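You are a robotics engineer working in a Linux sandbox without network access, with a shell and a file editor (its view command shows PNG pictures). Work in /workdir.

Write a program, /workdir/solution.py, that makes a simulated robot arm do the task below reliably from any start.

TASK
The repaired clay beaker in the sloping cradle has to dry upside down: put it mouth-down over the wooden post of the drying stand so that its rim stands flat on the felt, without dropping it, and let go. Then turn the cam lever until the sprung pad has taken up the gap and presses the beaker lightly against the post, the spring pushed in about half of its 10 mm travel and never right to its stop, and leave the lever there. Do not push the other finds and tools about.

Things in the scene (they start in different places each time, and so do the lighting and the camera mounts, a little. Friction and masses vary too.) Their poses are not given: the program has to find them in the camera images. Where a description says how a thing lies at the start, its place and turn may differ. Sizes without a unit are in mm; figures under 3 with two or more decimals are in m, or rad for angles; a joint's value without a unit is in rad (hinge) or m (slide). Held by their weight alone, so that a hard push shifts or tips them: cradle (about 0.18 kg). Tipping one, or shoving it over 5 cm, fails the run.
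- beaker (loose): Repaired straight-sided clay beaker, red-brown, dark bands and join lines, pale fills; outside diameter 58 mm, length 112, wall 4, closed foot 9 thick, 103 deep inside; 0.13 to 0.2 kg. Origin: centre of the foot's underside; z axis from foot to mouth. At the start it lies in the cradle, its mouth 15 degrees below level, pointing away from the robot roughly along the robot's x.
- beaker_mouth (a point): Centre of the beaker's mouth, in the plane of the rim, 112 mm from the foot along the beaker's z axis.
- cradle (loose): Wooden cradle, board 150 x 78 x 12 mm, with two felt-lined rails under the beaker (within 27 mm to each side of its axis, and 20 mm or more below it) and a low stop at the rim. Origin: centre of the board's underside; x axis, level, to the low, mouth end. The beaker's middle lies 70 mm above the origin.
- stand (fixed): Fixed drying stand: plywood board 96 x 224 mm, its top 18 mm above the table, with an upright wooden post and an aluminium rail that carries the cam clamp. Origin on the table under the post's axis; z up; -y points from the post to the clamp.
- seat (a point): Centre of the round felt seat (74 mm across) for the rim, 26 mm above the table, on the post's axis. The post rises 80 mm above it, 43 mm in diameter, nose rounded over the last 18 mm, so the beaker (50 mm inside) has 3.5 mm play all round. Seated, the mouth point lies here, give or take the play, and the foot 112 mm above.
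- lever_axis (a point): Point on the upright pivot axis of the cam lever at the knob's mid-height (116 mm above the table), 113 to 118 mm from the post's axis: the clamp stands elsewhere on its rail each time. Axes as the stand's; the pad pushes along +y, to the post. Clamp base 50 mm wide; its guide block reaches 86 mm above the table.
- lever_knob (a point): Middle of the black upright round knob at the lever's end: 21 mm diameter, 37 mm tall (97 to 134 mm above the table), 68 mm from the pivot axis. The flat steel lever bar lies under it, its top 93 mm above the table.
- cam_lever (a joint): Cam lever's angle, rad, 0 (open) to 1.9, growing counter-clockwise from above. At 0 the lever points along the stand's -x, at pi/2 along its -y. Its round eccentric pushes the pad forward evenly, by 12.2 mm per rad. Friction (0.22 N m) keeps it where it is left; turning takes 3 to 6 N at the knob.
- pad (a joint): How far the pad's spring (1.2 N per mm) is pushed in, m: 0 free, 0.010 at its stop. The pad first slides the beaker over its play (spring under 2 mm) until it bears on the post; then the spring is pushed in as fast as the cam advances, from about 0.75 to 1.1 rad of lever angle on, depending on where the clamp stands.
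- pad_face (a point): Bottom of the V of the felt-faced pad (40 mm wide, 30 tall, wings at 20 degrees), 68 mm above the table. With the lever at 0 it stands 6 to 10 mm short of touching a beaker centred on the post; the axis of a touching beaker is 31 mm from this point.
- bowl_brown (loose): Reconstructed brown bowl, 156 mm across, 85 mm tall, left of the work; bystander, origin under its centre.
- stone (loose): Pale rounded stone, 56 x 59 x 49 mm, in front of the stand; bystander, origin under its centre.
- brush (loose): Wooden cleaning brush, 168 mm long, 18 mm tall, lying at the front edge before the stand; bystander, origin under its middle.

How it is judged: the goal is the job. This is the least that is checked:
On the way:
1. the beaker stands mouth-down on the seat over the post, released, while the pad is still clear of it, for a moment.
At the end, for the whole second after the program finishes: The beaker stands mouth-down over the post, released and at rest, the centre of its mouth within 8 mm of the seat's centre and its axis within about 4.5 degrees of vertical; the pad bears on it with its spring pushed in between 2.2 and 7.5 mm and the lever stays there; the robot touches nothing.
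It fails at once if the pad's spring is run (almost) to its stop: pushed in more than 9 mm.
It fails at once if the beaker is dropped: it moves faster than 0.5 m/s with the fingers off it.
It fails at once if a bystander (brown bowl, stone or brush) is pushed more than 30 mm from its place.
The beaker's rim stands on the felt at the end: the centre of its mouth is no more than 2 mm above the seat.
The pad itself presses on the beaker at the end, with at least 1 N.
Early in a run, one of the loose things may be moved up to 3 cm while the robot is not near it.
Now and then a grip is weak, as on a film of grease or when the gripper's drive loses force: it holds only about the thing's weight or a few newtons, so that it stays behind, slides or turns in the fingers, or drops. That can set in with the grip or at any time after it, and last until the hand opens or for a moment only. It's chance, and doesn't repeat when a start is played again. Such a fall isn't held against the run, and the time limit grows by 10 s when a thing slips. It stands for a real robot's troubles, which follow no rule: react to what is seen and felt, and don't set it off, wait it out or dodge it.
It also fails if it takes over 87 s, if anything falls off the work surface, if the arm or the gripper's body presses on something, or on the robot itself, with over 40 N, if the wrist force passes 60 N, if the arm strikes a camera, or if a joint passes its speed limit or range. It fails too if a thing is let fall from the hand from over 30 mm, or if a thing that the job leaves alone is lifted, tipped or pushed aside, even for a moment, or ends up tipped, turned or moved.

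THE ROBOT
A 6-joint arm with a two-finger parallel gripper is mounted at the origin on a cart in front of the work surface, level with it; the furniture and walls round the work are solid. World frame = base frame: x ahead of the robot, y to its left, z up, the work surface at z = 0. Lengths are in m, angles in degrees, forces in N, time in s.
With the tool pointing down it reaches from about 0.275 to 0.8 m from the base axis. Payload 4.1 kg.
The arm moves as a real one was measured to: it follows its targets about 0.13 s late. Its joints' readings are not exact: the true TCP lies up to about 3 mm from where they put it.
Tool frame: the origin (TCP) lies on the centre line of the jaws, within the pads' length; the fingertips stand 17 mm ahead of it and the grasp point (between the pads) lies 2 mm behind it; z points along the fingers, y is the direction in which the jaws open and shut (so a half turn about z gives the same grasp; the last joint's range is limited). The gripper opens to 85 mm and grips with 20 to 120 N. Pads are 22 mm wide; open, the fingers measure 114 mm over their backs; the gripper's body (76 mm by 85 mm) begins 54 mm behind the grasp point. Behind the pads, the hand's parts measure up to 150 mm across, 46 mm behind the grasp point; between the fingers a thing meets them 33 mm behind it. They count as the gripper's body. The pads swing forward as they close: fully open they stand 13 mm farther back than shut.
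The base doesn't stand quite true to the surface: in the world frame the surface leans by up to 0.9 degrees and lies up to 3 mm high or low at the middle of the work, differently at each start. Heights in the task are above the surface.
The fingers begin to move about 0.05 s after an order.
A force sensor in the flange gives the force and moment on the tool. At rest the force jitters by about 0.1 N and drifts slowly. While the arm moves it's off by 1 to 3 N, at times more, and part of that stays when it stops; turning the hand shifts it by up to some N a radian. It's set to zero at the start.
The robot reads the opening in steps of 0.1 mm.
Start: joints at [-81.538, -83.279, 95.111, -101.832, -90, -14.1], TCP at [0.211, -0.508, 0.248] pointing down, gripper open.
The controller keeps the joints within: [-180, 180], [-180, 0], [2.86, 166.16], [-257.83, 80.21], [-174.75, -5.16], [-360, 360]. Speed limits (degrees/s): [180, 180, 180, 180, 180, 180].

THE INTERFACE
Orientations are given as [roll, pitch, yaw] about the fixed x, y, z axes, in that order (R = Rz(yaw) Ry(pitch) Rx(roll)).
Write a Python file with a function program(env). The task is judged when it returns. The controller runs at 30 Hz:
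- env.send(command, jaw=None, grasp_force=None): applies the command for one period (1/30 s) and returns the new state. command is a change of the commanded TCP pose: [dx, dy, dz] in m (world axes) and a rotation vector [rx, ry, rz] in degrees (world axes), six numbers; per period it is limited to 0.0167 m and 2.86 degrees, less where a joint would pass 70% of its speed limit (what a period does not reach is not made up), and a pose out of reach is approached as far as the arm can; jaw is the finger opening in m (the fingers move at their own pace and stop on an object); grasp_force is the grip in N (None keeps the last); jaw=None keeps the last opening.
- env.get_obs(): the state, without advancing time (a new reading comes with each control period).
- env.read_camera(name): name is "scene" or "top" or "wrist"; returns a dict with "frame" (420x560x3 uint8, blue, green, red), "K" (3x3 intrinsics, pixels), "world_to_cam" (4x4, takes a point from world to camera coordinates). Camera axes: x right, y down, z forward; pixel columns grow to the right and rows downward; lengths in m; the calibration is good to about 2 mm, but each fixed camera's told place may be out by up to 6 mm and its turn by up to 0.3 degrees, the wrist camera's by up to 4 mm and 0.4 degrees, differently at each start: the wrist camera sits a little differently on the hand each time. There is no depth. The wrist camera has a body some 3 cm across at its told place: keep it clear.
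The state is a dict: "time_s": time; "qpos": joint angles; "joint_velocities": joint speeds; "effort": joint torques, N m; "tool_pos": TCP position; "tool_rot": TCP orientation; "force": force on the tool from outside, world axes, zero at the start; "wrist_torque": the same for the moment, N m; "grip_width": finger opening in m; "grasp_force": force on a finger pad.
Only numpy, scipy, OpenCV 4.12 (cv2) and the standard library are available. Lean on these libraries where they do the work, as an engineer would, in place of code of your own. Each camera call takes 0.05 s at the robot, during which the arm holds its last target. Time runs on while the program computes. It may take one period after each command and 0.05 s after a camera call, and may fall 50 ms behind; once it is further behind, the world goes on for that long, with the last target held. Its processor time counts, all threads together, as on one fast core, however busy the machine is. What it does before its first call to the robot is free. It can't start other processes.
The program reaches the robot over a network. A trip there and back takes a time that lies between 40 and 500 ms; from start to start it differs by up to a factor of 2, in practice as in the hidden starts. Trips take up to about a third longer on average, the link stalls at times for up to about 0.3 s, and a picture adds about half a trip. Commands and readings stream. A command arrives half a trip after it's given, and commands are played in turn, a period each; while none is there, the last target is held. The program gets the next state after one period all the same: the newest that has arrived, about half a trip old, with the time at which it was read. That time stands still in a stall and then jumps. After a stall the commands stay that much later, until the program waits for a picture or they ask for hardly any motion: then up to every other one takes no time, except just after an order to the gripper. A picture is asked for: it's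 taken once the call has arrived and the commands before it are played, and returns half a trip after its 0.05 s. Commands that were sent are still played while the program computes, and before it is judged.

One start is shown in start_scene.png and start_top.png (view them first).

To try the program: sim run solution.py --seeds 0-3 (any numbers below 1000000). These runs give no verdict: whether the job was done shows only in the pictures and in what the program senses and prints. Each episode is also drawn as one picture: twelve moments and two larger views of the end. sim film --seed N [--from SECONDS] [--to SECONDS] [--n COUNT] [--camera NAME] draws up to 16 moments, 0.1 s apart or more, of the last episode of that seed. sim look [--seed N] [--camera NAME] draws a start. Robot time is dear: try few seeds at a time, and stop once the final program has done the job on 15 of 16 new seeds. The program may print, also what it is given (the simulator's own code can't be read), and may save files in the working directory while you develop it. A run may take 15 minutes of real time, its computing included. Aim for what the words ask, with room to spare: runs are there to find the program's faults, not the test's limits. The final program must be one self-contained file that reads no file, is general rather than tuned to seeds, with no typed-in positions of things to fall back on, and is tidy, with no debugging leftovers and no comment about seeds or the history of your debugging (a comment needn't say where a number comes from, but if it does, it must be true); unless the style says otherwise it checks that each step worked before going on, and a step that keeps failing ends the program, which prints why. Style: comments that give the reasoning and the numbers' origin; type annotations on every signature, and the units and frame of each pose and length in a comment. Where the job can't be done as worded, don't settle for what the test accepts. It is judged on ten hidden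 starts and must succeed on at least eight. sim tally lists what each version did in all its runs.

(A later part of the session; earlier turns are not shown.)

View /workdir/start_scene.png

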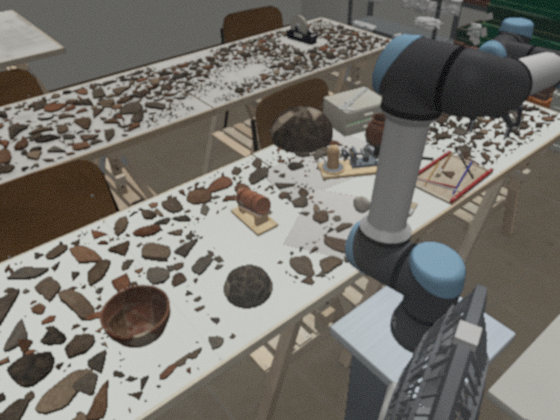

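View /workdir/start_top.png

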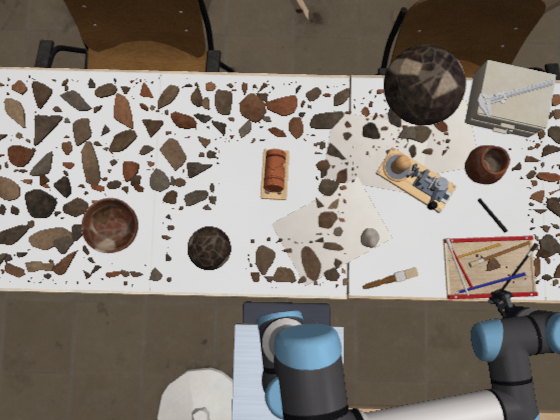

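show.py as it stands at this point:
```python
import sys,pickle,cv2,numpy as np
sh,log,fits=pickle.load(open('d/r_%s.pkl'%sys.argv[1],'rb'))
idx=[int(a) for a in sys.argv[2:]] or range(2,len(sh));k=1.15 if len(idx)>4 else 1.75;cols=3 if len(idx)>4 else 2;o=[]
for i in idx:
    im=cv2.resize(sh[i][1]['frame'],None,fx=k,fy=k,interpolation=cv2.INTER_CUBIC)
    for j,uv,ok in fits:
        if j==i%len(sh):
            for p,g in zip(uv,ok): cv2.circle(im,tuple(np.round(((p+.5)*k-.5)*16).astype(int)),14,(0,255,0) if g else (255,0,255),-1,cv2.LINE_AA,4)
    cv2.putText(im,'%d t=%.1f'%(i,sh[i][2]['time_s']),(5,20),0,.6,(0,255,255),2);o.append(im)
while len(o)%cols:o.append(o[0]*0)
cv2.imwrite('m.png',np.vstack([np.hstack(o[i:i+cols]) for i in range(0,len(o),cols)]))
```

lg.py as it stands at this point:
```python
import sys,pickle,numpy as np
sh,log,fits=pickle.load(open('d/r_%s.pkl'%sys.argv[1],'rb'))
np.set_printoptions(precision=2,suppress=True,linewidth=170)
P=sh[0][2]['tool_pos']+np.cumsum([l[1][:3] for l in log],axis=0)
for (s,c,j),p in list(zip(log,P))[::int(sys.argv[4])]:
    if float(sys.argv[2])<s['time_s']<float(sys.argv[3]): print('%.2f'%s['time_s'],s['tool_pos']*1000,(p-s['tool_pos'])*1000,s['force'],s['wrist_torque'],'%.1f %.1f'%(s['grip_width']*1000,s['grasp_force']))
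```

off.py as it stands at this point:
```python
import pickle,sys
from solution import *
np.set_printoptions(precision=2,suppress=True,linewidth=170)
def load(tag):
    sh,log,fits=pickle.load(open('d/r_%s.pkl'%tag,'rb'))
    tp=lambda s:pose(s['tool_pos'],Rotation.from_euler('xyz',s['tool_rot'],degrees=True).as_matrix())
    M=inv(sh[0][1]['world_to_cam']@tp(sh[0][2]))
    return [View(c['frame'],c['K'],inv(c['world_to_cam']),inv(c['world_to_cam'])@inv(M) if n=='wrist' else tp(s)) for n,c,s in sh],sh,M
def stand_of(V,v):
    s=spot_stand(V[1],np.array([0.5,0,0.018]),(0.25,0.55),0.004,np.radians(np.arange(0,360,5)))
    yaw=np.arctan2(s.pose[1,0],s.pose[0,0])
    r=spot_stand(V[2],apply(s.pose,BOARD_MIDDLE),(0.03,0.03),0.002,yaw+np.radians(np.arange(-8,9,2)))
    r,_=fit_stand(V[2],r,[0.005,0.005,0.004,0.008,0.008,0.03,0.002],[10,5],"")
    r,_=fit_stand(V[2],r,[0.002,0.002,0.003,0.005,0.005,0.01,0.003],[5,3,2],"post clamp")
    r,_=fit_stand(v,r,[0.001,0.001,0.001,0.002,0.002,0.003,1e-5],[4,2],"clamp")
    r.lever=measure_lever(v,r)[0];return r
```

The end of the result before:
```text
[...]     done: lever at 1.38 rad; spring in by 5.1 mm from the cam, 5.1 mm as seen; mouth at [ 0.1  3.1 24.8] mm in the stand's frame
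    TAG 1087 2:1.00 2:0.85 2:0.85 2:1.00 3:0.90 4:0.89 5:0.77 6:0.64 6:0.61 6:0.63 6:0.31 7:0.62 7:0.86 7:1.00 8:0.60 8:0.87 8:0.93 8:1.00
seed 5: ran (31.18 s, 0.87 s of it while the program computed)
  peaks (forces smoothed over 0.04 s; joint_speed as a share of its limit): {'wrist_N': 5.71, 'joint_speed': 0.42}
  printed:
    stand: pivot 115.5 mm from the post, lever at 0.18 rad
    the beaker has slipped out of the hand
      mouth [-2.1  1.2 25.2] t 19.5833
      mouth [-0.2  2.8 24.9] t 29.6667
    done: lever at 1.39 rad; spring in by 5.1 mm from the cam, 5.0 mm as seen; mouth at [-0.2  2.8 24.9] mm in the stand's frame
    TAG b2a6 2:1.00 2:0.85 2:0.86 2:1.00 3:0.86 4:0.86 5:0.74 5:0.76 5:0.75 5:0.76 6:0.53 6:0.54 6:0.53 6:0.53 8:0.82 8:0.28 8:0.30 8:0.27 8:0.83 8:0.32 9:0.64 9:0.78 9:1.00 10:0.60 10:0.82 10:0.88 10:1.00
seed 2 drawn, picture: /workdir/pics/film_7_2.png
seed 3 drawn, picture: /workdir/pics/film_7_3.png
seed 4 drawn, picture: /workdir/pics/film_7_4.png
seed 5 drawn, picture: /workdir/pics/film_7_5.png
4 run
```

```bash
cd /workdir; python3 show.py b2a6; cp m.png z.png; python3 show.py d2d7 2 5 6 8; python3 lg.py b2a6 8 14.5 4
```

View /workdir/m.png

View /workdir/z.png

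```text
8.04 [524.61  47.08  80.32] [ 0.01  0.   -0.  ] [-3.13 -0.41 -1.47] [0.29 1.   0.09] 81.5 0.0
8.18 [524.62  47.08  80.32] [-0. -0.  0.] [-3.29 -0.85 -1.68] [0.3  1.   0.08] 62.2 0.0
8.32 [524.77  47.09  80.54] [-0.16 -0.01 -0.22] [-2.1  -0.29 -0.38] [0.24 0.66 0.15] 57.4 42.3
8.44 [524.77  47.09  80.54] [-0.16 -0.   -0.22] [-2.36 -0.3  -0.39] [0.25 0.66 0.16] 57.4 42.3
8.58 [524.77  47.09  80.54] [-0.16 -0.01  0.01] [-2.2  -0.35 -0.19] [0.25 0.66 0.15] 57.4 42.3
8.72 [524.61  47.1   80.85] [ 0.   -0.02  7.46] [-2.05 -0.7  -3.31] [0.4  1.13 0.11] 57.4 42.7
8.84 [524.44  47.09  85.81] [ 0.18 -0.01 12.5 ] [-2.29 -0.27 -3.33] [0.37 1.16 0.05] 57.4 42.8
8.98 [524.6   47.1   95.57] [ 0.02 -0.02  4.75] [-2.96 -0.9  -2.36] [0.34 1.1  0.05] 57.4 42.8
9.11 [524.62  47.12  99.57] [-0.   -0.03  0.75] [-2.34  0.63 -2.81] [0.41 1.1  0.07] 57.4 42.8
9.25 [524.54  47.11 100.13] [ 0.07 -0.02  0.19] [-2.1   0.08 -2.7 ] [0.42 1.11 0.07] 57.4 42.8
9.60 [524.52  47.11 100.18] [ 0.1  -0.03  2.27] [-1.75 -0.5  -2.42] [0.41 1.13 0.06] 57.4 42.8
9.73 [524.42  47.1  101.89] [ 0.19 -0.02 15.1 ] [-1.84 -0.27 -3.55] [0.41 1.19 0.06] 57.4 42.8
9.87 [524.39  47.09 113.34] [ 0.66 -1.54 31.39] [-3.13 -0.05 -4.11] [0.4  1.28 0.07] 57.4 42.8
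10.00 [525.11  45.78 137.55] [  3.36 -12.2   29.31] [-3.74  0.39 -2.55] [0.45 1.16 0.1 ] 57.4 42.8
10.12 [527.83  37.34 159.59] [  7.99 -29.55  16.65] [-3.3   1.43 -1.49] [0.44 1.15 0.15] 57.4 42.8
10.27 [534.63  14.04 173.04] [  9.87 -36.67   8.26] [-3.4  -1.1  -4.17] [0.26 0.99 0.1 ] 57.4 42.8
10.40 [542.99 -15.25 179.33] [ 10.22 -37.92   6.92] [-4.3  -0.96 -2.21] [0.05 0.83 0.09] 57.4 42.8
10.53 [551.67 -45.78 184.62] [ 10.24 -37.94   6.59] [-1.26 -1.13 -0.78] [-0.03  0.54  0.06] 57.4 42.8
10.67 [560.35 -76.41 189.76] [ 10.28 -37.86   6.4 ] [-1.6   0.04 -2.07] [-0.1   0.34  0.07] 57.4 42.8
10.79 [ 568.45 -105.07  194.49] [ 10.89 -39.74   6.62] [-0.21 -1.67 -2.72] [-0.11  0.17  0.1 ] 57.4 42.8
10.93 [ 577.61 -137.55  199.79] [ 10.44 -37.8    6.27] [-1.95 -2.29 -0.65] [-0.14 -0.1   0.09] 57.4 42.8
11.07 [ 586.21 -168.09  204.74] [ 10.55 -37.81   6.27] [ 1.67 -0.63 -0.24] [-0.04 -0.35  0.09] 57.4 42.8
11.20 [ 594.8  -198.63  209.65] [ 10.67 -37.81   6.31] [ 0.87 -2.11 -0.31] [ 0.09 -0.5   0.1 ] 57.4 42.8
11.33 [ 603.39 -229.15  214.52] [ 10.79 -37.83   6.4 ] [ 1.06 -3.06 -0.92] [ 0.23 -0.7   0.11] 57.4 42.8
11.46 [ 611.47 -257.81  219.07] [ 11.41 -39.65   6.71] [-0.28 -2.47  0.01] [ 0.39 -0.78  0.13] 57.4 42.8
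11.59 [ 620.11 -288.27  223.8 ] [ 10.29 -35.57   2.1 ] [3.31 0.63 0.03] [ 0.63 -0.89  0.07] 57.4 42.8
11.73 [ 628.47 -317.18  225.11] [  5.59 -19.49  -9.  ] [ 1.6  -2.12 -1.04] [ 0.7  -0.89  0.19] 57.4 42.9
11.87 [ 633.   -332.95  217.8 ] [ 1.57 -5.51 -9.48] [ 2.2  -3.19 -0.08] [ 0.86 -0.95  0.18] 57.4 42.8
12.00 [ 634.25 -337.55  209.71] [ 0.32 -0.92 -2.2 ] [ 2.58 -1.5  -0.98] [ 0.98 -0.94  0.13] 57.4 42.8
12.13 [ 634.49 -338.29  207.5 ] [ 0.08 -0.18  0.01] [ 2.76 -1.56 -0.87] [ 0.98 -0.96  0.14] 57.4 42.8
12.49 [ 634.55 -338.41  207.32] [-0.02 -0.07  0.18] [ 2.03 -1.33 -0.55] [ 0.98 -0.93  0.12] 57.4 42.8
12.62 [ 634.43 -338.55  207.45] [-3.41 -1.34  0.39] [ 2.14 -1.57  1.01] [ 0.78 -0.75  0.13] 70.3 0.0
12.77 [ 631.15 -339.6   207.66] [-16.08  -6.67   1.73] [ 2.96 -0.23  1.11] [ 0.86 -0.84  0.1 ] 85.0 0.0
12.90 [ 617.4  -345.06  208.83] [-28.9  -11.83   3.12] [ 2.56 -0.34 -1.94] [ 0.79 -0.96  0.14] 85.0 0.0
13.03 [ 593.12 -355.13  211.2 ] [-33.02 -13.12   3.48] [ 0.94 -2.08  0.54] [ 0.56 -0.91  0.16] 85.0 0.0
13.17 [ 565.22 -366.54  214.01] [-33.52 -13.08   3.4 ] [ 1.57  0.15 -1.88] [ 0.41 -0.92  0.12] 85.0 0.0
13.29 [ 538.61 -377.22  216.63] [-35.3  -13.75   3.52] [ 0.87  0.06 -0.32] [ 0.29 -0.89  0.08] 85.0 0.0
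13.43 [ 508.42 -389.28  219.58] [-33.51 -13.05   3.31] [ 2.73 -2.05  1.37] [ 0.1  -0.86  0.11] 85.0 0.0
13.57 [ 480.02 -400.63  222.35] [-33.5  -13.06   3.28] [-0.34 -2.39  3.58] [-0.01 -0.81  0.07] 85.0 0.0
13.70 [ 451.61 -411.99  225.11] [-33.49 -13.06   3.25] [ 1.55 -1.74 -0.94] [-0.1  -0.75  0.01] 85.0 0.0
13.83 [ 423.23 -423.33  227.86] [-33.5  -13.08   3.23] [ 1.07 -3.33  1.12] [-0.21 -0.64  0.03] 85.0 0.0
13.97 [ 394.85 -434.67  230.61] [-33.52 -13.09   3.22] [ 1.84 -2.46  1.61] [-0.26 -0.53  0.03] 85.0 0.0
14.10 [ 366.46 -446.03  233.35] [-33.53 -13.1    3.21] [-1.55  0.57  0.55] [-0.23 -0.41  0.01] 85.0 0.0
14.22 [ 339.86 -456.66  235.92] [-35.32 -13.82   3.38] [0.42 0.48 0.8 ] [-0.27 -0.32  0.01] 85.0 0.0
14.37 [ 309.71 -468.72  238.82] [-33.56 -13.12   3.21] [ 1.11 -2.04 -0.21] [-0.24 -0.25 -0.03] 85.0 0.0
```

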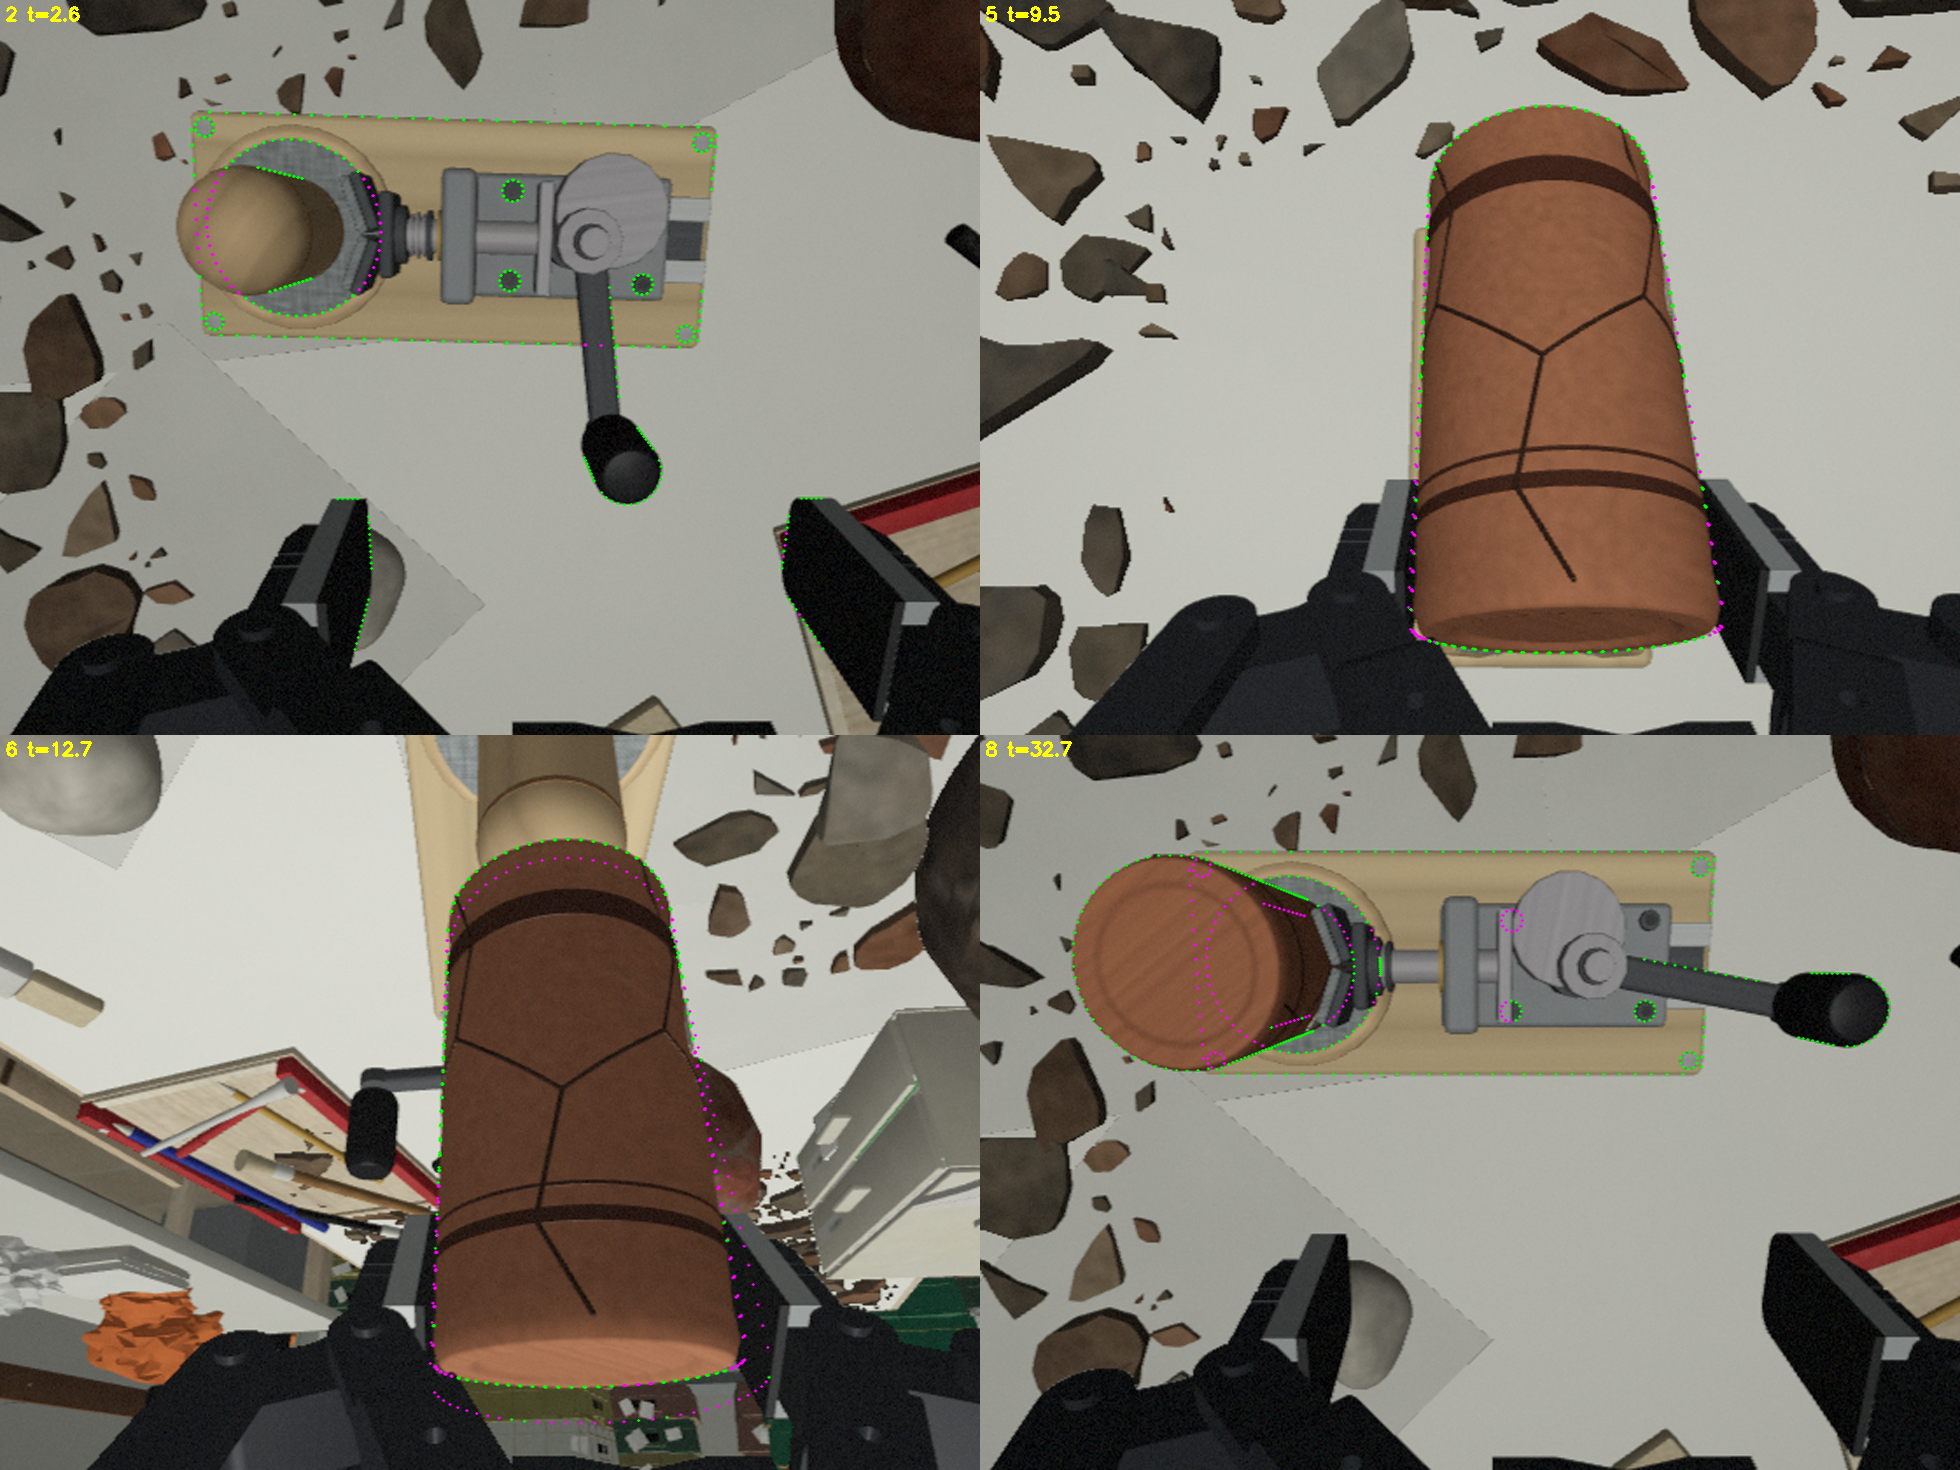

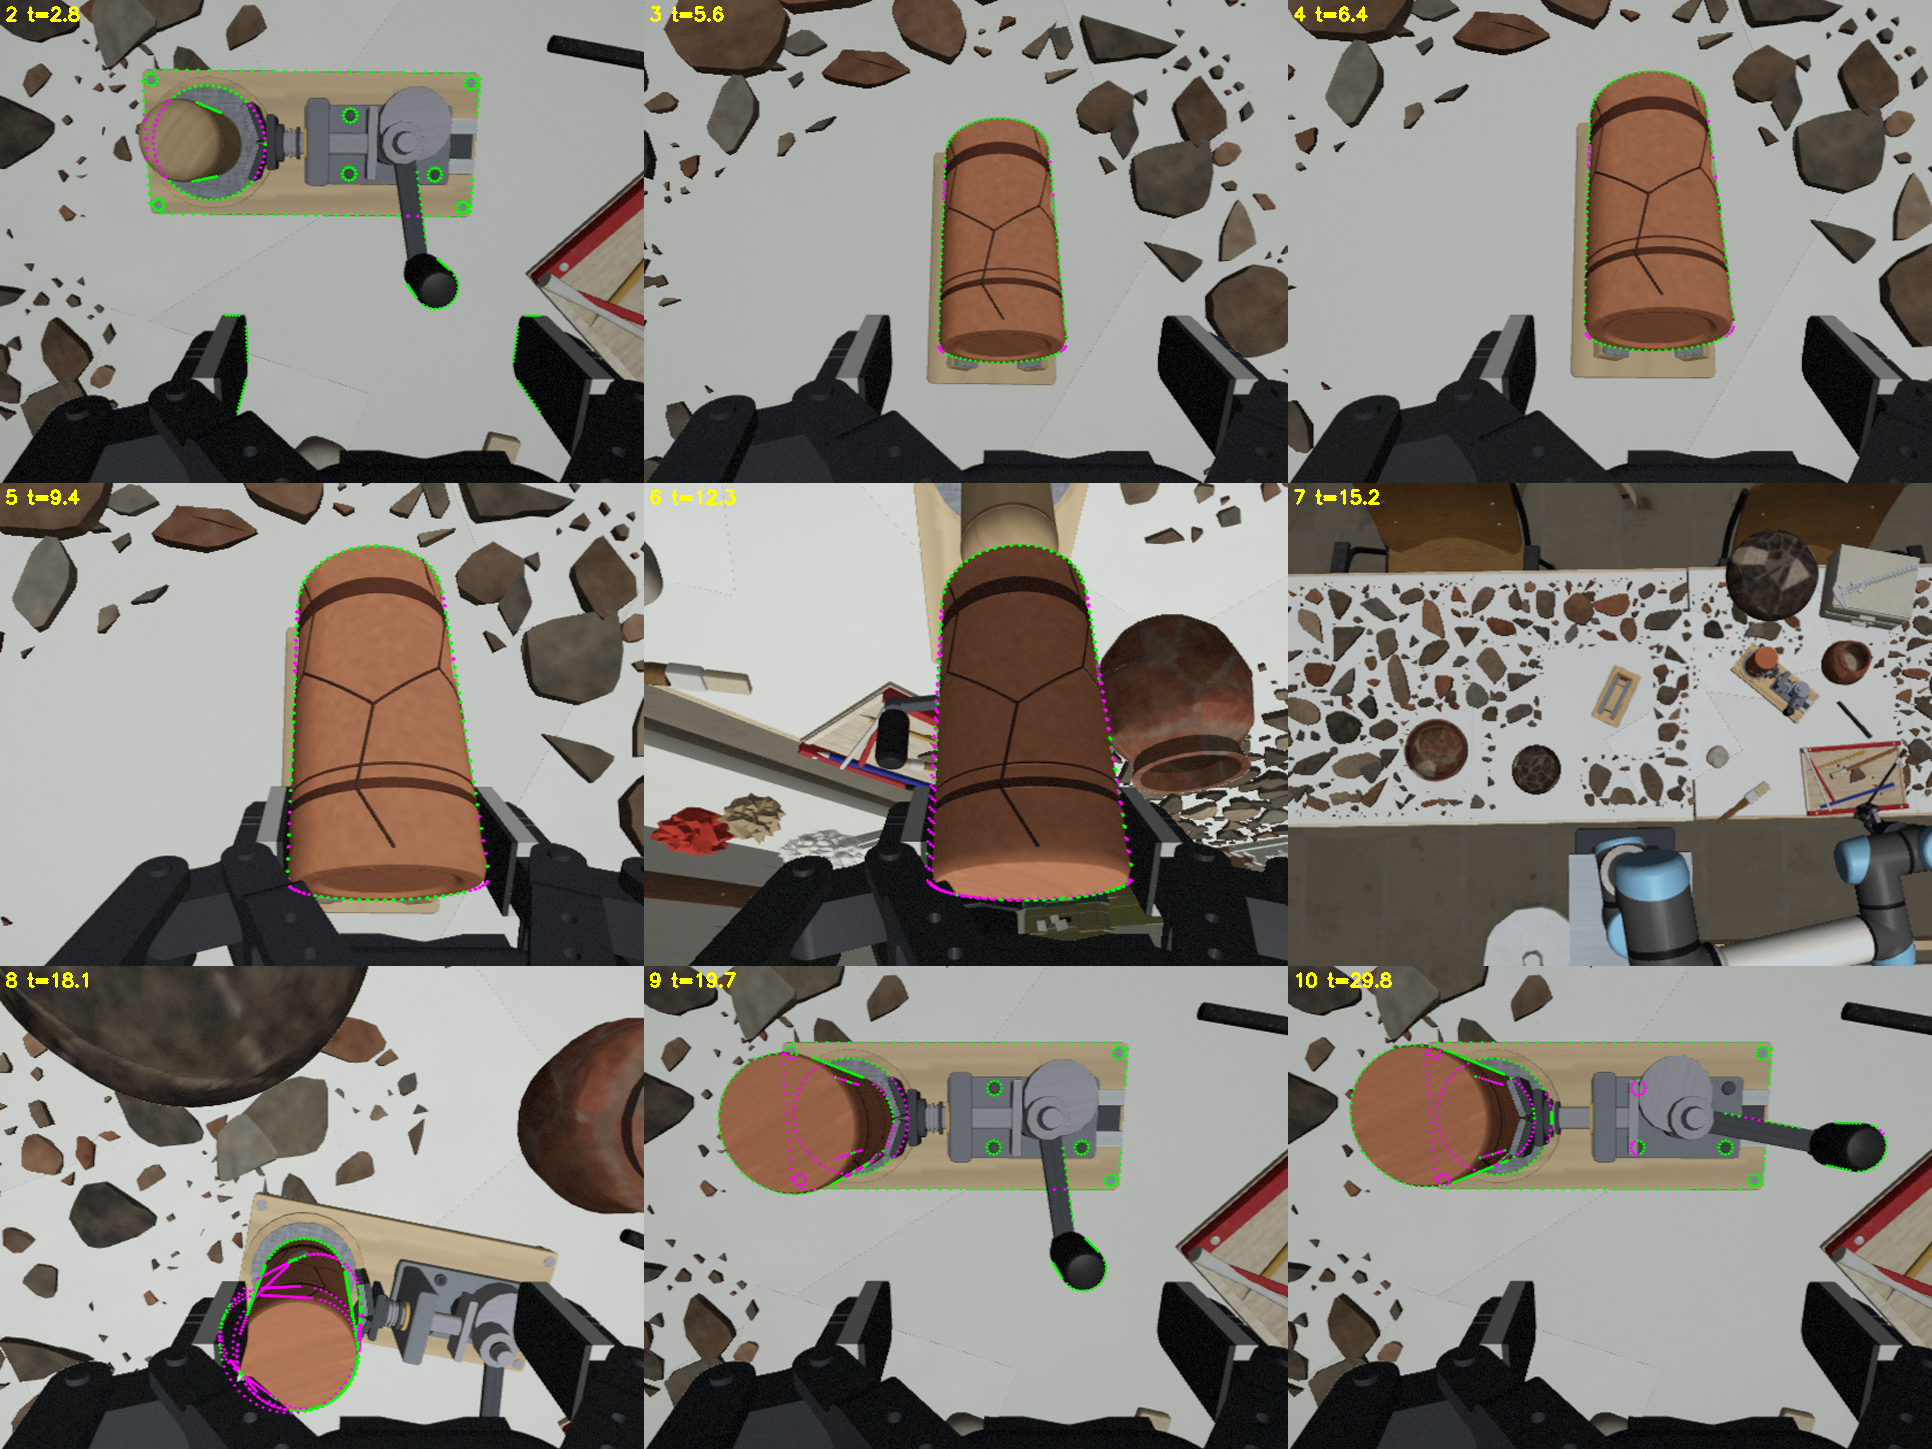

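```bash
cd /workdir; cat > prof.py <<'E'
from off import *
import matplotlib; matplotlib.use('Agg'); import matplotlib.pyplot as plt
E
python3 -c "import matplotlib" ; cat > prof.py <<'E'
from off import *
def cal(V,M):
    v=V[2];f=finger_edges(.0854)
    c,q=fit_edges(v,lambda c:moved(v.tool@pose(c[:3],rot(c[3:])),f),[.003]*3+[.001]*3,[14,6,2,2])
    for i,w in enumerate(V):
        if distance(w.eye,w.tool[:3,3])<.2: w.camera=w.tool@inv(pose(c[:3],rot(c[3:])))@M
if __name__=='__main__':
  for tag in('6b8c','d2d7','1087','b2a6'):
    V,sh,M=load(tag);cal(V,M);s=stand_of(V,V[2])
    print(tag,[round(1000*fit_stand(V[2],replace(s,pivot=p),[0.002,0.002,0.003,0.005,0.005,0.01,0.003],[5,3,2])[0].pivot,2) for p in(.113,.1145,.118)])
    for i in(5,6):
        v=V[i];b0=v.tool@inv(grasp_pose(np.eye(4),np.radians(45)))
        b,q=fit_beaker(v,b0,[.003,.001,.003,.01,.04],[10,4,2,2]);d=inv(b0)@b
        print(i,q,1000*d[:3,3],1000*mouth(d))
        e=flanks(.002*Z,.029,.108,apply(inv(b),v.eye),RED,28);r=moved(b,e);t,n,ok,_=search_edges(v,r,4)
        m=((t-v.project(r[:,:3]))*n).sum(1)*np.linalg.norm(r[:,:3]-v.eye,axis=1)/402*1000
        print(np.round(np.where(ok,m,np.nan).reshape(2,-1),1))
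E
python3 prof.py | grep -v spot
```

```text
Traceback (most recent call last):
  File "<string>", line 1, in <module>
    import matplotlib
ModuleNotFoundError: No module named 'matplotlib'
Traceback (most recent call last):
  File "/workdir/prof.py", line 9, in <module>
    V,sh,M=load(tag);cal(V,M);s=stand_of(V,V[2])
                                ~~~~~~~~^^^^^^^^
  File "/workdir/off.py", line 13, in stand_of
    r,_=fit_stand(V[2],r,[0.005,0.005,0.004,0.008,0.008,0.03,0.002],[10,5],"")
        ~~~~~~~~~^^^^^^^^^^^^^^^^^^^^^^^^^^^^^^^^^^^^^^^^^^^^^^^^^^^^^^^^^^^^^
TypeError: fit_stand() takes 4 positional arguments but 5 were given
```

```bash
cd /workdir; sed -i 's/\],"")/])/; s/\],"post clamp")/])/; s/\],"clamp")/])/; s/r.lever=measure_lever(v,r)\[0\];return r/return replace(r,lever=measure_lever(v,r))/' off.py; sed -i 's/precision=2/precision=2,legacy="1.25"/;s/linewidth=170/linewidth=220/' off.py; python3 prof.py
```

```text
6b8c [115.55, 115.58, 115.59]
5 0.7796610169491526 [ 1.51 -0.15 -0.02] [  0.12   0.1  111.97]
[[-1.3 -0.2 -0.3 -0.2 -0.   0.2  0.  -0.1 -0.4 -0.3 -0.4 -0.4 -0.3 -0.1  0.  -0.2 -0.3 -0.4 -0.3 -0.5 -0.8 -0.8 -0.9 -0.1 -0.3 -0.7 -0.3 -0.4]
 [-0.9 -0.2 -0.2  nan  0.  -1.1  1.5 -0.2 -0.2 -0.2 -0.2 -0.3 -0.2  0.   0.1 -0.3  0.  -1.1 -1.  -0.5 -0.3 -0.2 -0.2 -0.1 -0.4 -0.9 -0.4 -0.3]]
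6 0.6016949152542372 [ 4.49 -1.21  0.39] [ -0.29   0.28 112.27]
[[-0.2  0.1 -1.5 -1.2  nan  1.1  0.6 -1.3  1.1 -1.1 -1.1  1.  -0.9 -0.6 -0.5 -0.6 -0.8 -0.6 -0.7 -0.4 -1.  -0.9 -0.9 -0.1 -0.3 -0.6 -0.1  0.1]
 [-0.3  0.  -0.4  0.   0.3  nan  1.  -0.   nan  nan -0.   nan  nan  nan  0.1  nan -1.  -1.  -0.8 -0.3 -0.3 -0.2 -0.1 -0.1 -0.4 -0.9 -0.4 -0.4]]
d2d7 [115.5, 115.5, 115.53]
5 0.6949152542372882 [ 2.27 -0.16 -0.05] [  0.13   0.17 111.93]
[[-1.3  nan  nan  nan  nan -0.2  0.1 -0.3 -0.3 -0.2 -0.3 -0.2 -0.3  0.  -0.1 -0.  -0.3 -0.2 -0.4 -0.6 -0.6 -0.8 -0.8 -0.2 -0.2 -0.5 -0.2 -0.2]
 [ nan -0.3  nan -0.3  nan -0.   1.2 -0.4 -0.5 -0.5 -0.4 -0.5 -0.2 -0.  -0.2 -0.4 -0.7 -1.4 -1.2 -0.6 -0.5 -0.4 -0.3 -0.3 -0.6 -1.  -0.5 -0.4]]
6 0.6101694915254238 [3.15 0.23 0.14] [  0.33  -0.05 112.1 ]
[[ nan  nan  nan  nan  nan  nan  nan  0.   nan -0.3  1.1 -0.2 -0.1  0.1  0.1  0.  -0.2 -0.2 -0.2 -0.1 -0.7 -0.6 -0.5 -0.1 -0.3 -0.7 -0.4 -0.4]
 [-1.4 -1.2 -1.2  nan  nan  nan  0.4  nan -0.9  nan  nan  nan  nan  nan  nan  1.4 -0.4 -0.2 -0.4 -0.3 -0.5 -0.4 -0.2 -0.2 -0.5 -0.8 -0.2 -0.2]]
1087 [115.46, 115.47, 115.48]
5 0.788135593220339 [ 1.34 -0.03 -0.26] [  0.44   0.01 111.74]
[[-1.1  nan -0.3 -0.1  0.1  nan  0.  -0.1 -0.1 -0.2 -0.1 -0.3 -0.2 -0.1  0.  -0.  -0.2 -0.4 -0.4 -0.6 -0.6 -0.9 -0.8 -0.2 -0.3 -0.9 -0.4 -0.3]
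 [-0.9 -0.1 -0.5 -0.3 -0.   nan  0.2 -0.3 -0.3 -0.2 -0.3 -0.3 -0.3  0.2 -0.  -0.3 -0.5 -1.3 -1.1 -0.8 -0.4 -0.4 -0.2 -0.2 -0.4 -0.8 -0.5 -0.3]]
6 0.6186440677966102 [ 2.65 -0.05 -0.08] [  0.54  -0.01 111.9 ]
[[-0.8 -0.   nan -0.3 -0.   nan -0.  -0.2 -0.3 -0.2 -0.2  0.4  nan  0.1 -0.  -0.  -0.2 -0.1 -0.4 -0.3 -0.6 -0.2 -0.6 -0.2 -0.2 -0.7 -0.4 -0.3]
 [ nan  nan  nan  nan  nan  nan  0.8  nan  nan  nan  nan  nan  nan  nan  nan  nan -1.1 -1.3 -1.2 -0.3 -0.5 -0.4 -0.3 -0.2 -0.5 -0.8 -0.4 -0.4]]
b2a6 [115.52, 115.51, 115.51]
5 0.7606837606837606 [ 1.89  0.03 -0.29] [  0.34   0.12 111.7 ]
[[-1.1  0.1 -0.3 -0.1  0.2  0.4 -0.1  1.5 -0.3 -0.2 -0.4 -0.2 -0.2  0.   0.1 -0.1 -0.4 -0.4 -0.5 -0.5 -0.8 -1.1 -1.1 -0.1 -0.4 -0.7 -0.4 -0.4]
 [ nan -0.   nan -0.1  nan  0.2  1.1 -0.2 -0.3 -0.3 -0.2 -0.4 -0.2  0.  -0.1 -0.4 -0.6 -1.1 -0.8 -0.6 -0.4 -0.4 -0.2 -0.2 -0.5 -0.8 -0.4 -0.2]]
6 0.5254237288135594 [ 3.89 -0.73 -0.08] [  0.15   0.13 111.85]
[[ nan  0.6  0.9  nan  nan  nan -0.6 -0.8 -0.9 -1.   0.2 -0.8 -0.6  nan -0.6 -0.4 -0.6 -0.5 -0.5 -0.4 -1.1 -0.5 -0.5 -0.3 -0.4 -0.7 -0.3 -0.1]
 [ nan  nan  nan -0.2  0.1  nan  0.5 -0.3 -0.2 -0.4  0.3  nan  nan  nan  nan  nan -0.9 -0.9 -0.2 -0.1 -0.4 -0.3 -0.1 -0.2 -0.3 -0.7 -0.4 -0.1]]
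```

```bash
cd /workdir; cat > shape.py <<'E'
from prof import *
names='r mz mr fz fr b0 b1 b2 b3'.split();s0=np.array([28.7,111,28.3,.8,28,20,23,88.5,95.5])/1000
def model(b,eye,s,held):
    r,mz,mr,fz,fr,*bs=s;e=apply(inv(b),eye);f=.036 if held else .005
    rows=[flanks(f*Z,r,.107-f,e,RED,30),end_outline(mz*Z,mr,1,e,RED,60)]
    if not held: rows.append(end_outline(fz*Z,fr,-1,e,RED,60))
    for z,sg in zip(bs,(-1,1,-1,1)):
        c=circle(z*Z,.029,DARK,40);c[:,VISIBLE]=facing(c,e)>.3*np.linalg.norm(e-z*Z);c[:,OUTWARD]=sg*Z;rows.append(c)
    return moved(b,np.vstack(rows))
items=[]
for tag in('6b8c','d2d7','1087','b2a6'):
    V,sh,M=load(tag);cal(V,M);s=stand_of(V,V[2])
    G=inv(grasp_pose(np.eye(4),np.radians(45)))
    b=V[4].tool@pose(.045*Z)@G
    for i in(3,4): items.append([V[i],fit_beaker(V[i],b,[.004,.004,.004,.04,.04],[12,6,3,2])[0],False,tag,i])
    for i in(5,6): items.append([V[i],V[i].tool@G,True,tag,i])
    j=9 if tag=='b2a6' else 7
    items.append([V[j],fit_beaker(V[j],s.pose@beaker_at(.082*Z,-Z),[.003]*3+[.02]*2,[10,4,2])[0],False,tag,j,s.pose])
    st,q=fit_stand(V[6],s,[.002,.002,.002,.002,.002,.004,1e-6],[8,4,2]);print(tag,'hover stand',1000*(inv(s.pose)@st.pose)[:3,3],q)
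P=np.zeros((len(items),5));s=s0.copy()
adj=lambda b,c:b@pose(c[:3],rot([c[3],c[4],0]))
for reach in(6,3,2,2):
    F=[search_edges(it[0],model(adj(it[1],c),it[0].eye,s,it[2]),reach) for it,c in zip(items,P)]
    def res(x):
        ss=x[:9]/1000;C=x[9:].reshape(-1,5)/1000;r=[]
        for it,c,(t,n,ok,_) in zip(items,C,F):
            r.append(((it[0].project(model(adj(it[1],c),it[0].eye,ss,it[2])[:,:3])-t)*n).sum(1)[ok])
        return np.concatenate(r+[(ss-s0)*1000*.3,[(ss[1]+ss[3]-.1118)*1e4]])
    x=least_squares(res,np.r_[s,P.ravel()]*1000,loss='cauchy',f_scale=.5,max_nfev=8).x;s=x[:9]/1000;P=x[9:].reshape(-1,5)/1000
print(dict(zip(names,np.round(s*1000,2))))
for it,c,f in zip(items,P,F):
    b=adj(it[1],c);m=((it[0].project(model(b,it[0].eye,s,it[2])[:,:3])-f[0])*f[1]).sum(1)
    ref=it[1] if it[2] else it[5] if len(it)>5 else np.eye(4);d=inv(ref)@b
    print(it[3],it[4],'%.2f'%((f[2]&(abs(m)<1)).sum()/f[3].sum()),1000*d[:3,3],1000*mouth(d))
E
time python3 shape.py; python3 lg.py d2d7 16 21 3
```

```text
6b8c hover stand [-0.99  0.16 -0.86] 0.3885350318471338
d2d7 hover stand [-1.29 -0.75 -1.07] 0.36774193548387096
1087 hover stand [-1.02 -0.79 -0.89] 0.34210526315789475
b2a6 hover stand [-0.91 -0.11 -1.2 ] 0.3422818791946309
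{'r': 28.69, 'mz': 111.37, 'mr': 28.64, 'fz': 0.42, 'fr': 27.37, 'b0': 18.99, 'b1': 21.83, 'b2': 87.78, 'b3': 95.21}
6b8c 3 1.00 [483.81  74.94  86.28] [591.84  71.52  56.93]
6b8c 4 0.99 [483.68  75.13  86.15] [591.75  71.75  56.93]
6b8c 5 0.96 [ 2.46 -0.18 -0.02] [ -0.57   0.19 111.94]
6b8c 6 0.87 [ 2.47 -0.16  0.14] [ -0.19   0.12 112.11]
6b8c 7 0.78 [  0.65  -2.92 141.22] [ 0.81 -2.25 29.22]
d2d7 3 1.00 [523.41 102.28  85.7 ] [631.6  95.7  57.5]
d2d7 4 0.99 [523.34 102.44  85.51] [631.57  95.84  57.47]
d2d7 5 0.96 [ 2.5  -0.24 -0.17] [ -0.32   0.16 111.8 ]
d2d7 6 0.88 [ 3.38 -0.27 -0.37] [  0.28   0.03 111.59]
d2d7 7 0.88 [  0.53  -0.83 141.41] [ 0.71  0.13 29.41]
1087 3 0.97 [534.59  74.64  89.06] [617.75   5.95  58.89]
1087 4 0.99 [534.6   74.73  88.96] [617.8    6.04  58.91]
1087 5 0.93 [ 2.49 -0.24 -0.16] [ -0.38   0.1  111.8 ]
1087 6 0.84 [ 3.25 -0.36 -0.3 ] [  0.16   0.02 111.66]
1087 7 0.80 [  0.54  -1.41 140.96] [ 0.58 -1.2  28.96]
b2a6 3 0.98 [511.02  53.87  85.91] [608.36   7.33  55.85]
b2a6 4 0.96 [510.91  53.95  85.77] [608.3    7.42  55.86]
b2a6 5 0.91 [ 2.83 -0.16 -0.24] [ -0.4    0.29 111.72]
b2a6 6 0.84 [ 3.42 -0.22 -0.24] [ -0.02   0.18 111.7 ]
b2a6 9 0.76 [ -3.3   -3.57 142.16] [-1.87  0.59 30.24]
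16.05 [ 614.65 -271.07  184.9 ] [ 0.06 -0.05 -1.52] [-1.2  -1.43 -1.75] [ 1.3  -0.36  0.01] 57.1 44.4
16.15 [ 614.68 -271.07  184.21] [ 0.07 -0.04 -3.81] [-1.72 -1.33 -1.34] [ 1.28 -0.35  0.  ] 57.1 44.4
16.25 [ 614.71 -271.07  182.29] [ 0.09 -0.01 -5.74] [-1.98 -1.22 -0.24] [ 1.29 -0.36  0.01] 57.1 44.4
16.35 [ 614.74 -271.05  179.1 ] [ 0.11 -0.02 -6.55] [-1.92 -1.63 -1.65] [ 1.3  -0.34  0.  ] 57.1 44.4
16.45 [ 614.78 -271.03  175.29] [ 0.12 -0.02 -6.74] [-2.46 -1.01 -1.12] [ 1.31 -0.36  0.01] 57.1 44.4
16.55 [ 614.83 -271.    171.32] [ 0.13 -0.02 -6.77] [-1.89 -1.38 -2.21] [ 1.32 -0.35  0.02] 57.1 44.4
16.65 [ 614.88 -270.99  167.32] [ 0.13 -0.01 -6.77] [-2.81 -1.46 -1.1 ] [ 1.32 -0.35  0.01] 57.1 44.4
16.75 [ 614.93 -270.96  163.32] [ 0.13 -0.02 -6.77] [-2.19 -1.94 -1.94] [ 1.31 -0.34  0.  ] 57.1 44.4
16.85 [ 614.99 -270.93  159.33] [ 0.12 -0.03 -6.77] [-1.92 -0.95 -2.64] [ 1.33 -0.35  0.02] 57.1 44.4
16.94 [ 615.04 -270.92  155.67] [ 0.13 -0.02 -7.11] [-2.72  0.49 -1.17] [ 1.32 -0.36  0.01] 57.1 44.4
17.05 [ 615.08 -270.89  151.32] [ 0.13 -0.02 -6.76] [-1.88 -0.47 -1.03] [ 1.32 -0.36  0.01] 57.1 44.4
17.15 [ 615.14 -270.87  147.33] [ 0.13 -0.02 -6.77] [-1.44 -0.62 -1.74] [ 1.32 -0.37  0.01] 57.1 44.4
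17.25 [ 615.19 -270.85  143.33] [ 0.13 -0.03 -6.77] [-1.72 -1.55 -2.29] [ 1.32 -0.36  0.01] 57.1 44.4
17.35 [ 615.24 -270.83  139.33] [ 0.13 -0.02 -6.76] [-1.94 -1.11 -1.17] [ 1.32 -0.36  0.  ] 57.1 44.4
17.45 [ 615.29 -270.82  135.33] [ 0.13 -0.02 -6.43] [-1.43 -1.47 -2.46] [ 1.31 -0.37  0.01] 57.1 44.4
17.55 [ 615.34 -270.78  131.43] [ 0.12 -0.04 -5.05] [-2.21 -1.36 -1.89] [ 1.33 -0.37  0.02] 57.1 44.4
17.65 [ 615.36 -270.76  128.13] [ 0.11 -0.06 -2.77] [-1.41 -1.65 -1.91] [ 1.33 -0.36  0.01] 57.1 44.4
17.75 [ 615.38 -270.74  126.05] [ 0.1  -0.07 -0.83] [-1.4  -1.26 -1.4 ] [ 1.33 -0.37  0.01] 57.1 44.4
17.85 [ 615.4  -270.74  125.23] [ 0.07 -0.08 -0.02] [-1.71 -0.28 -1.26] [ 1.33 -0.37  0.01] 57.1 44.4
17.95 [ 615.41 -270.75  125.04] [ 0.06 -0.06  0.18] [-1.76 -0.59 -1.48] [ 1.32 -0.36  0.01] 57.1 44.4
18.05 [ 615.42 -270.75  125.01] [ 0.06 -0.06  0.2 ] [-1.75 -0.84 -1.57] [ 1.32 -0.37  0.  ] 57.1 44.4
18.15 [ 615.42 -270.76  125.02] [ 0.05 -0.06  0.17] [-1.58 -0.91 -1.08] [ 1.31 -0.37  0.02] 57.1 44.4
18.25 [ 615.43 -270.75  125.01] [ 0.05 -0.06  0.02] [-1.52 -1.06 -1.44] [ 1.31 -0.36  0.01] 57.1 44.4
18.35 [ 615.43 -270.76  124.94] [ 0.05 -0.05 -0.21] [-1.43 -0.67 -0.99] [ 1.32 -0.37  0.01] 57.1 44.4
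18.45 [ 615.43 -270.75  124.74] [ 0.05 -0.06 -0.39] [-1.27 -0.97 -1.73] [ 1.31 -0.36  0.01] 57.1 44.4
18.55 [ 615.47 -270.78  124.56] [ 0.02 -0.03 -0.61] [-1.54 -0.5   0.4 ] [ 1.07 -0.13 -0.1 ] 57.1 44.6
18.65 [ 615.53 -270.82  124.47] [-0.04  0.01 -0.92] [-1.99  0.44  3.23] [ 0.81  0.15 -0.24] 57.1 44.8
18.75 [ 615.6  -270.86  124.38] [-0.09  0.05 -0.94] [-2.82  1.26  5.8 ] [ 0.53  0.45 -0.38] 57.1 45.0
18.84 [ 615.67 -270.89  124.32] [-0.1   0.05  0.08] [-3.28  2.22  7.73] [ 0.34  0.65 -0.46] 57.3 45.2
18.95 [ 615.65 -270.84  124.44] [-0.08 -0.01 -0.04] [-2.2   0.21  2.06] [ 0.88  0.04 -0.16] 57.1 44.7
19.04 [ 615.61 -270.81  124.45] [-0.04 -0.03 -0.05] [-1.53 -0.87 -1.14] [ 1.26 -0.34  0.01] 58.6 5.3
19.15 [ 615.57 -270.84  124.41] [-0.   -0.01 -0.01] [-1.46 -0.93 -0.61] [ 1.06 -0.27  0.01] 73.6 0.0
19.25 [ 615.57 -270.84  124.41] [-0.   -0.   -0.01] [-1.33 -0.93 -0.08] [ 1.07 -0.29  0.01] 84.7 0.0
19.35 [ 615.57 -270.84  124.42] [0.4  1.42 1.53] [-1.79 -0.98 -0.16] [ 1.06 -0.29  0.01] 85.0 0.0
19.45 [ 615.63 -270.42  124.79] [2.33 7.95 8.75] [-2.   -1.49 -0.6 ] [ 1.06 -0.29  0.01] 85.0 0.0
19.55 [ 616.5  -267.05  128.34] [ 4.28 14.42 15.96] [-0.48 -1.78 -1.52] [ 1.06 -0.29  0.01] 85.0 0.0
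19.65 [ 618.77 -259.47  136.68] [ 4.71 16.31 17.95] [-1.03 -0.99  0.39] [ 1.06 -0.28  0.01] 85.0 0.0
19.75 [ 621.58 -250.15  147.  ] [ 3.33 11.97 13.08] [-1.67 -2.13  0.16] [ 1.05 -0.28  0.01] 85.0 0.0
19.85 [ 623.93 -242.31  155.75] [1.12 4.61 4.86] [-0.74 -1.65 -0.38] [ 1.05 -0.29  0.01] 85.0 0.0
19.95 [ 624.93 -238.72  159.68] [0.12 1.02 0.93] [-2.91 -0.56 -0.38] [ 1.07 -0.27  0.  ] 85.0 0.0
20.05 [ 625.06 -237.86  160.49] [-0.02  0.17  0.12] [-2.4  -1.06 -0.32] [ 1.06 -0.27  0.01] 85.0 0.0
20.15 [ 625.06 -237.72  160.6 ] [-0.01  0.03  0.01] [-2.78 -1.54 -0.88] [ 1.06 -0.27  0.01] 85.0 0.0
20.25 [ 625.05 -237.7   160.62] [-0.01  0.    0.89] [-2.49 -1.4  -0.91] [ 1.06 -0.27  0.  ] 85.0 0.0
20.35 [ 625.02 -237.68  160.85] [-0.1  -0.16  6.44] [-3.37 -0.83 -1.21] [ 1.09 -0.26  0.01] 85.0 0.0
20.45 [ 624.9  -237.74  163.27] [-1.2  -1.4  14.71] [-2.44 -1.7  -2.08] [ 1.13 -0.3   0.01] 85.0 0.0
20.55 [ 624.41 -238.16  170.45] [-4.05 -4.57 16.63] [-1.15 -1.21 -0.42] [ 1.13 -0.31 -0.  ] 85.0 0.0
20.65 [ 622.67 -240.14  180.1 ] [-7.57 -8.23 10.28] [-1.96 -0.58 -0.84] [ 1.06 -0.31 -0.01] 85.0 0.0
20.75 [ 619.04 -244.36  187.07] [ -9.88 -10.39   3.82] [-2.56 -1.99 -0.09] [ 0.96 -0.35  0.  ] 85.0 0.0
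20.85 [ 613.79 -250.21  189.8 ] [-10.62 -10.97   1.43] [-0.99 -1.55  0.44] [ 0.87 -0.43  0.01] 85.0 0.0
20.95 [ 607.86 -256.6   190.63] [-10.67 -11.     0.93] [-0.46 -0.81  0.59] [ 0.78 -0.48  0.01] 85.0 0.0

real	0m36.418s
user	0m42.733s
sys	0m0.360s
```

```bash
cd /workdir; python3 - <<'E'
s=open('shape.py').read()
s=s.replace("False,tag,i])","False,tag,i,np.eye(4),s.pose])")
s=s.replace("            r.append(((it[0]","""            b=adj(it[1],c)
            if it[2]: d=inv(it[1])@b;r.append(np.r_[d[0,2]*3000,d[0,3]*2000])
            elif len(it)==6: d=inv(it[5])@b;r.append(np.r_[(d[2,3]-.138)*1e4,d[:2,2]*2000])
            else: d=inv(it[6])@b;r.append([(d[2,2]+np.sin(CRADLE_SLOPE))*3000,(middle(d)[2]-.07)*1000])
            r.append(((it[0]""").replace("loss='cauchy',f_scale=.5","loss='soft_l1',f_scale=.5").replace("[(ss[1]+ss[3]-.1118)*1e4]","[0]")
s=s.replace("it[5] if len(it)>5 else","it[-1] if len(it)>5 else").replace("1000*d[:3,3],1000*mouth(d))","1000*d[:3,3],1000*mouth(d),1000*middle(d)[2],np.degrees(np.arcsin(d[2,2])))")
open('shape.py','w').write(s)
E
python3 shape.py
```

```text
6b8c hover stand [-0.99  0.16 -0.86] 0.3885350318471338
d2d7 hover stand [-1.29 -0.75 -1.07] 0.36774193548387096
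1087 hover stand [-1.02 -0.79 -0.89] 0.34210526315789475
b2a6 hover stand [-0.91 -0.11 -1.2 ] 0.3422818791946309
{'r': 28.95, 'mz': 110.77, 'mr': 28.6, 'fz': -0.51, 'fr': 27.77, 'b0': 18.37, 'b1': 21.24, 'b2': 87.38, 'b3': 94.75}
6b8c 3 0.98 [-208.8   302.66   86.97] [-103.2   326.12   57.99] 72.47753314435082 -14.998279665702794
6b8c 4 0.97 [-208.9   302.83   87.  ] [-103.29  326.32   58.03] 72.51594031482213 -14.993166252362942
6b8c 5 0.90 [-1.38  0.33  2.37] [ -1.39   0.31 114.37] 58.37099305427193 89.99256460373498
6b8c 6 0.84 [-0.95  0.22  2.37] [ -0.95   0.21 114.37] 58.36570325626747 89.99521743299773
6b8c 7 0.78 [  0.71  -2.09 138.25] [ 0.71 -2.08 26.25] 82.24753607531781 -89.99522476179361
d2d7 3 1.00 [-195.35  330.69   85.02] [-90.   355.27  56.04] 70.53061737003704 -14.99871893786394
d2d7 4 0.97 [-195.38  330.79   85.05] [-90.04 355.41  56.07] 70.55797794235966 -14.997793260326763
d2d7 5 0.93 [-1.09  0.17  2.15] [ -1.09   0.25 114.15] 58.15375184055696 89.95596775569378
d2d7 6 0.88 [-0.67  0.04  2.19] [ -0.67   0.14 114.19] 58.19392579054117 89.947990817828
d2d7 7 0.89 [  0.57   0.29 137.99] [ 0.58  0.3  25.99] 81.99238267059386 -89.99215736047452
1087 3 0.98 [-197.71  345.71   85.51] [-94.55 313.13  56.53] 71.01821773796048 -14.997960933830882
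1087 4 0.96 [-197.71  345.79   85.59] [-94.55 313.21  56.61] 71.09767027160996 -14.997317417897644
1087 5 0.90 [-1.25  0.2   2.32] [ -1.26   0.23 114.32] 58.32211262532393 89.98044809469191
1087 6 0.84 [-0.81  0.02  2.35] [ -0.82   0.1  114.35] 58.35349423331903 89.95875433406003
1087 7 0.81 [  0.56  -0.68 138.  ] [ 0.56 -0.67 26.  ] 81.99748979492915 -89.997125638417
b2a6 3 0.98 [-347.35  217.69   85.75] [-242.77  245.39   56.77] 71.25694829201984 -14.997891395166715
b2a6 4 0.96 [-347.41  217.69   85.82] [-242.84  245.43   56.85] 71.33573312471965 -14.995049466729695
b2a6 5 0.84 [-1.39  0.34  2.55] [ -1.4    0.43 114.55] 58.54675717861669 89.95334551338354
b2a6 6 0.85 [-1.11  0.26  2.69] [ -1.12   0.32 114.69] 58.687365917864724 89.97274466628201
b2a6 9 0.77 [ -3.14  -1.94 137.92] [-2.65 -0.35 25.93] 81.9277058092164 -89.15148797506038
```

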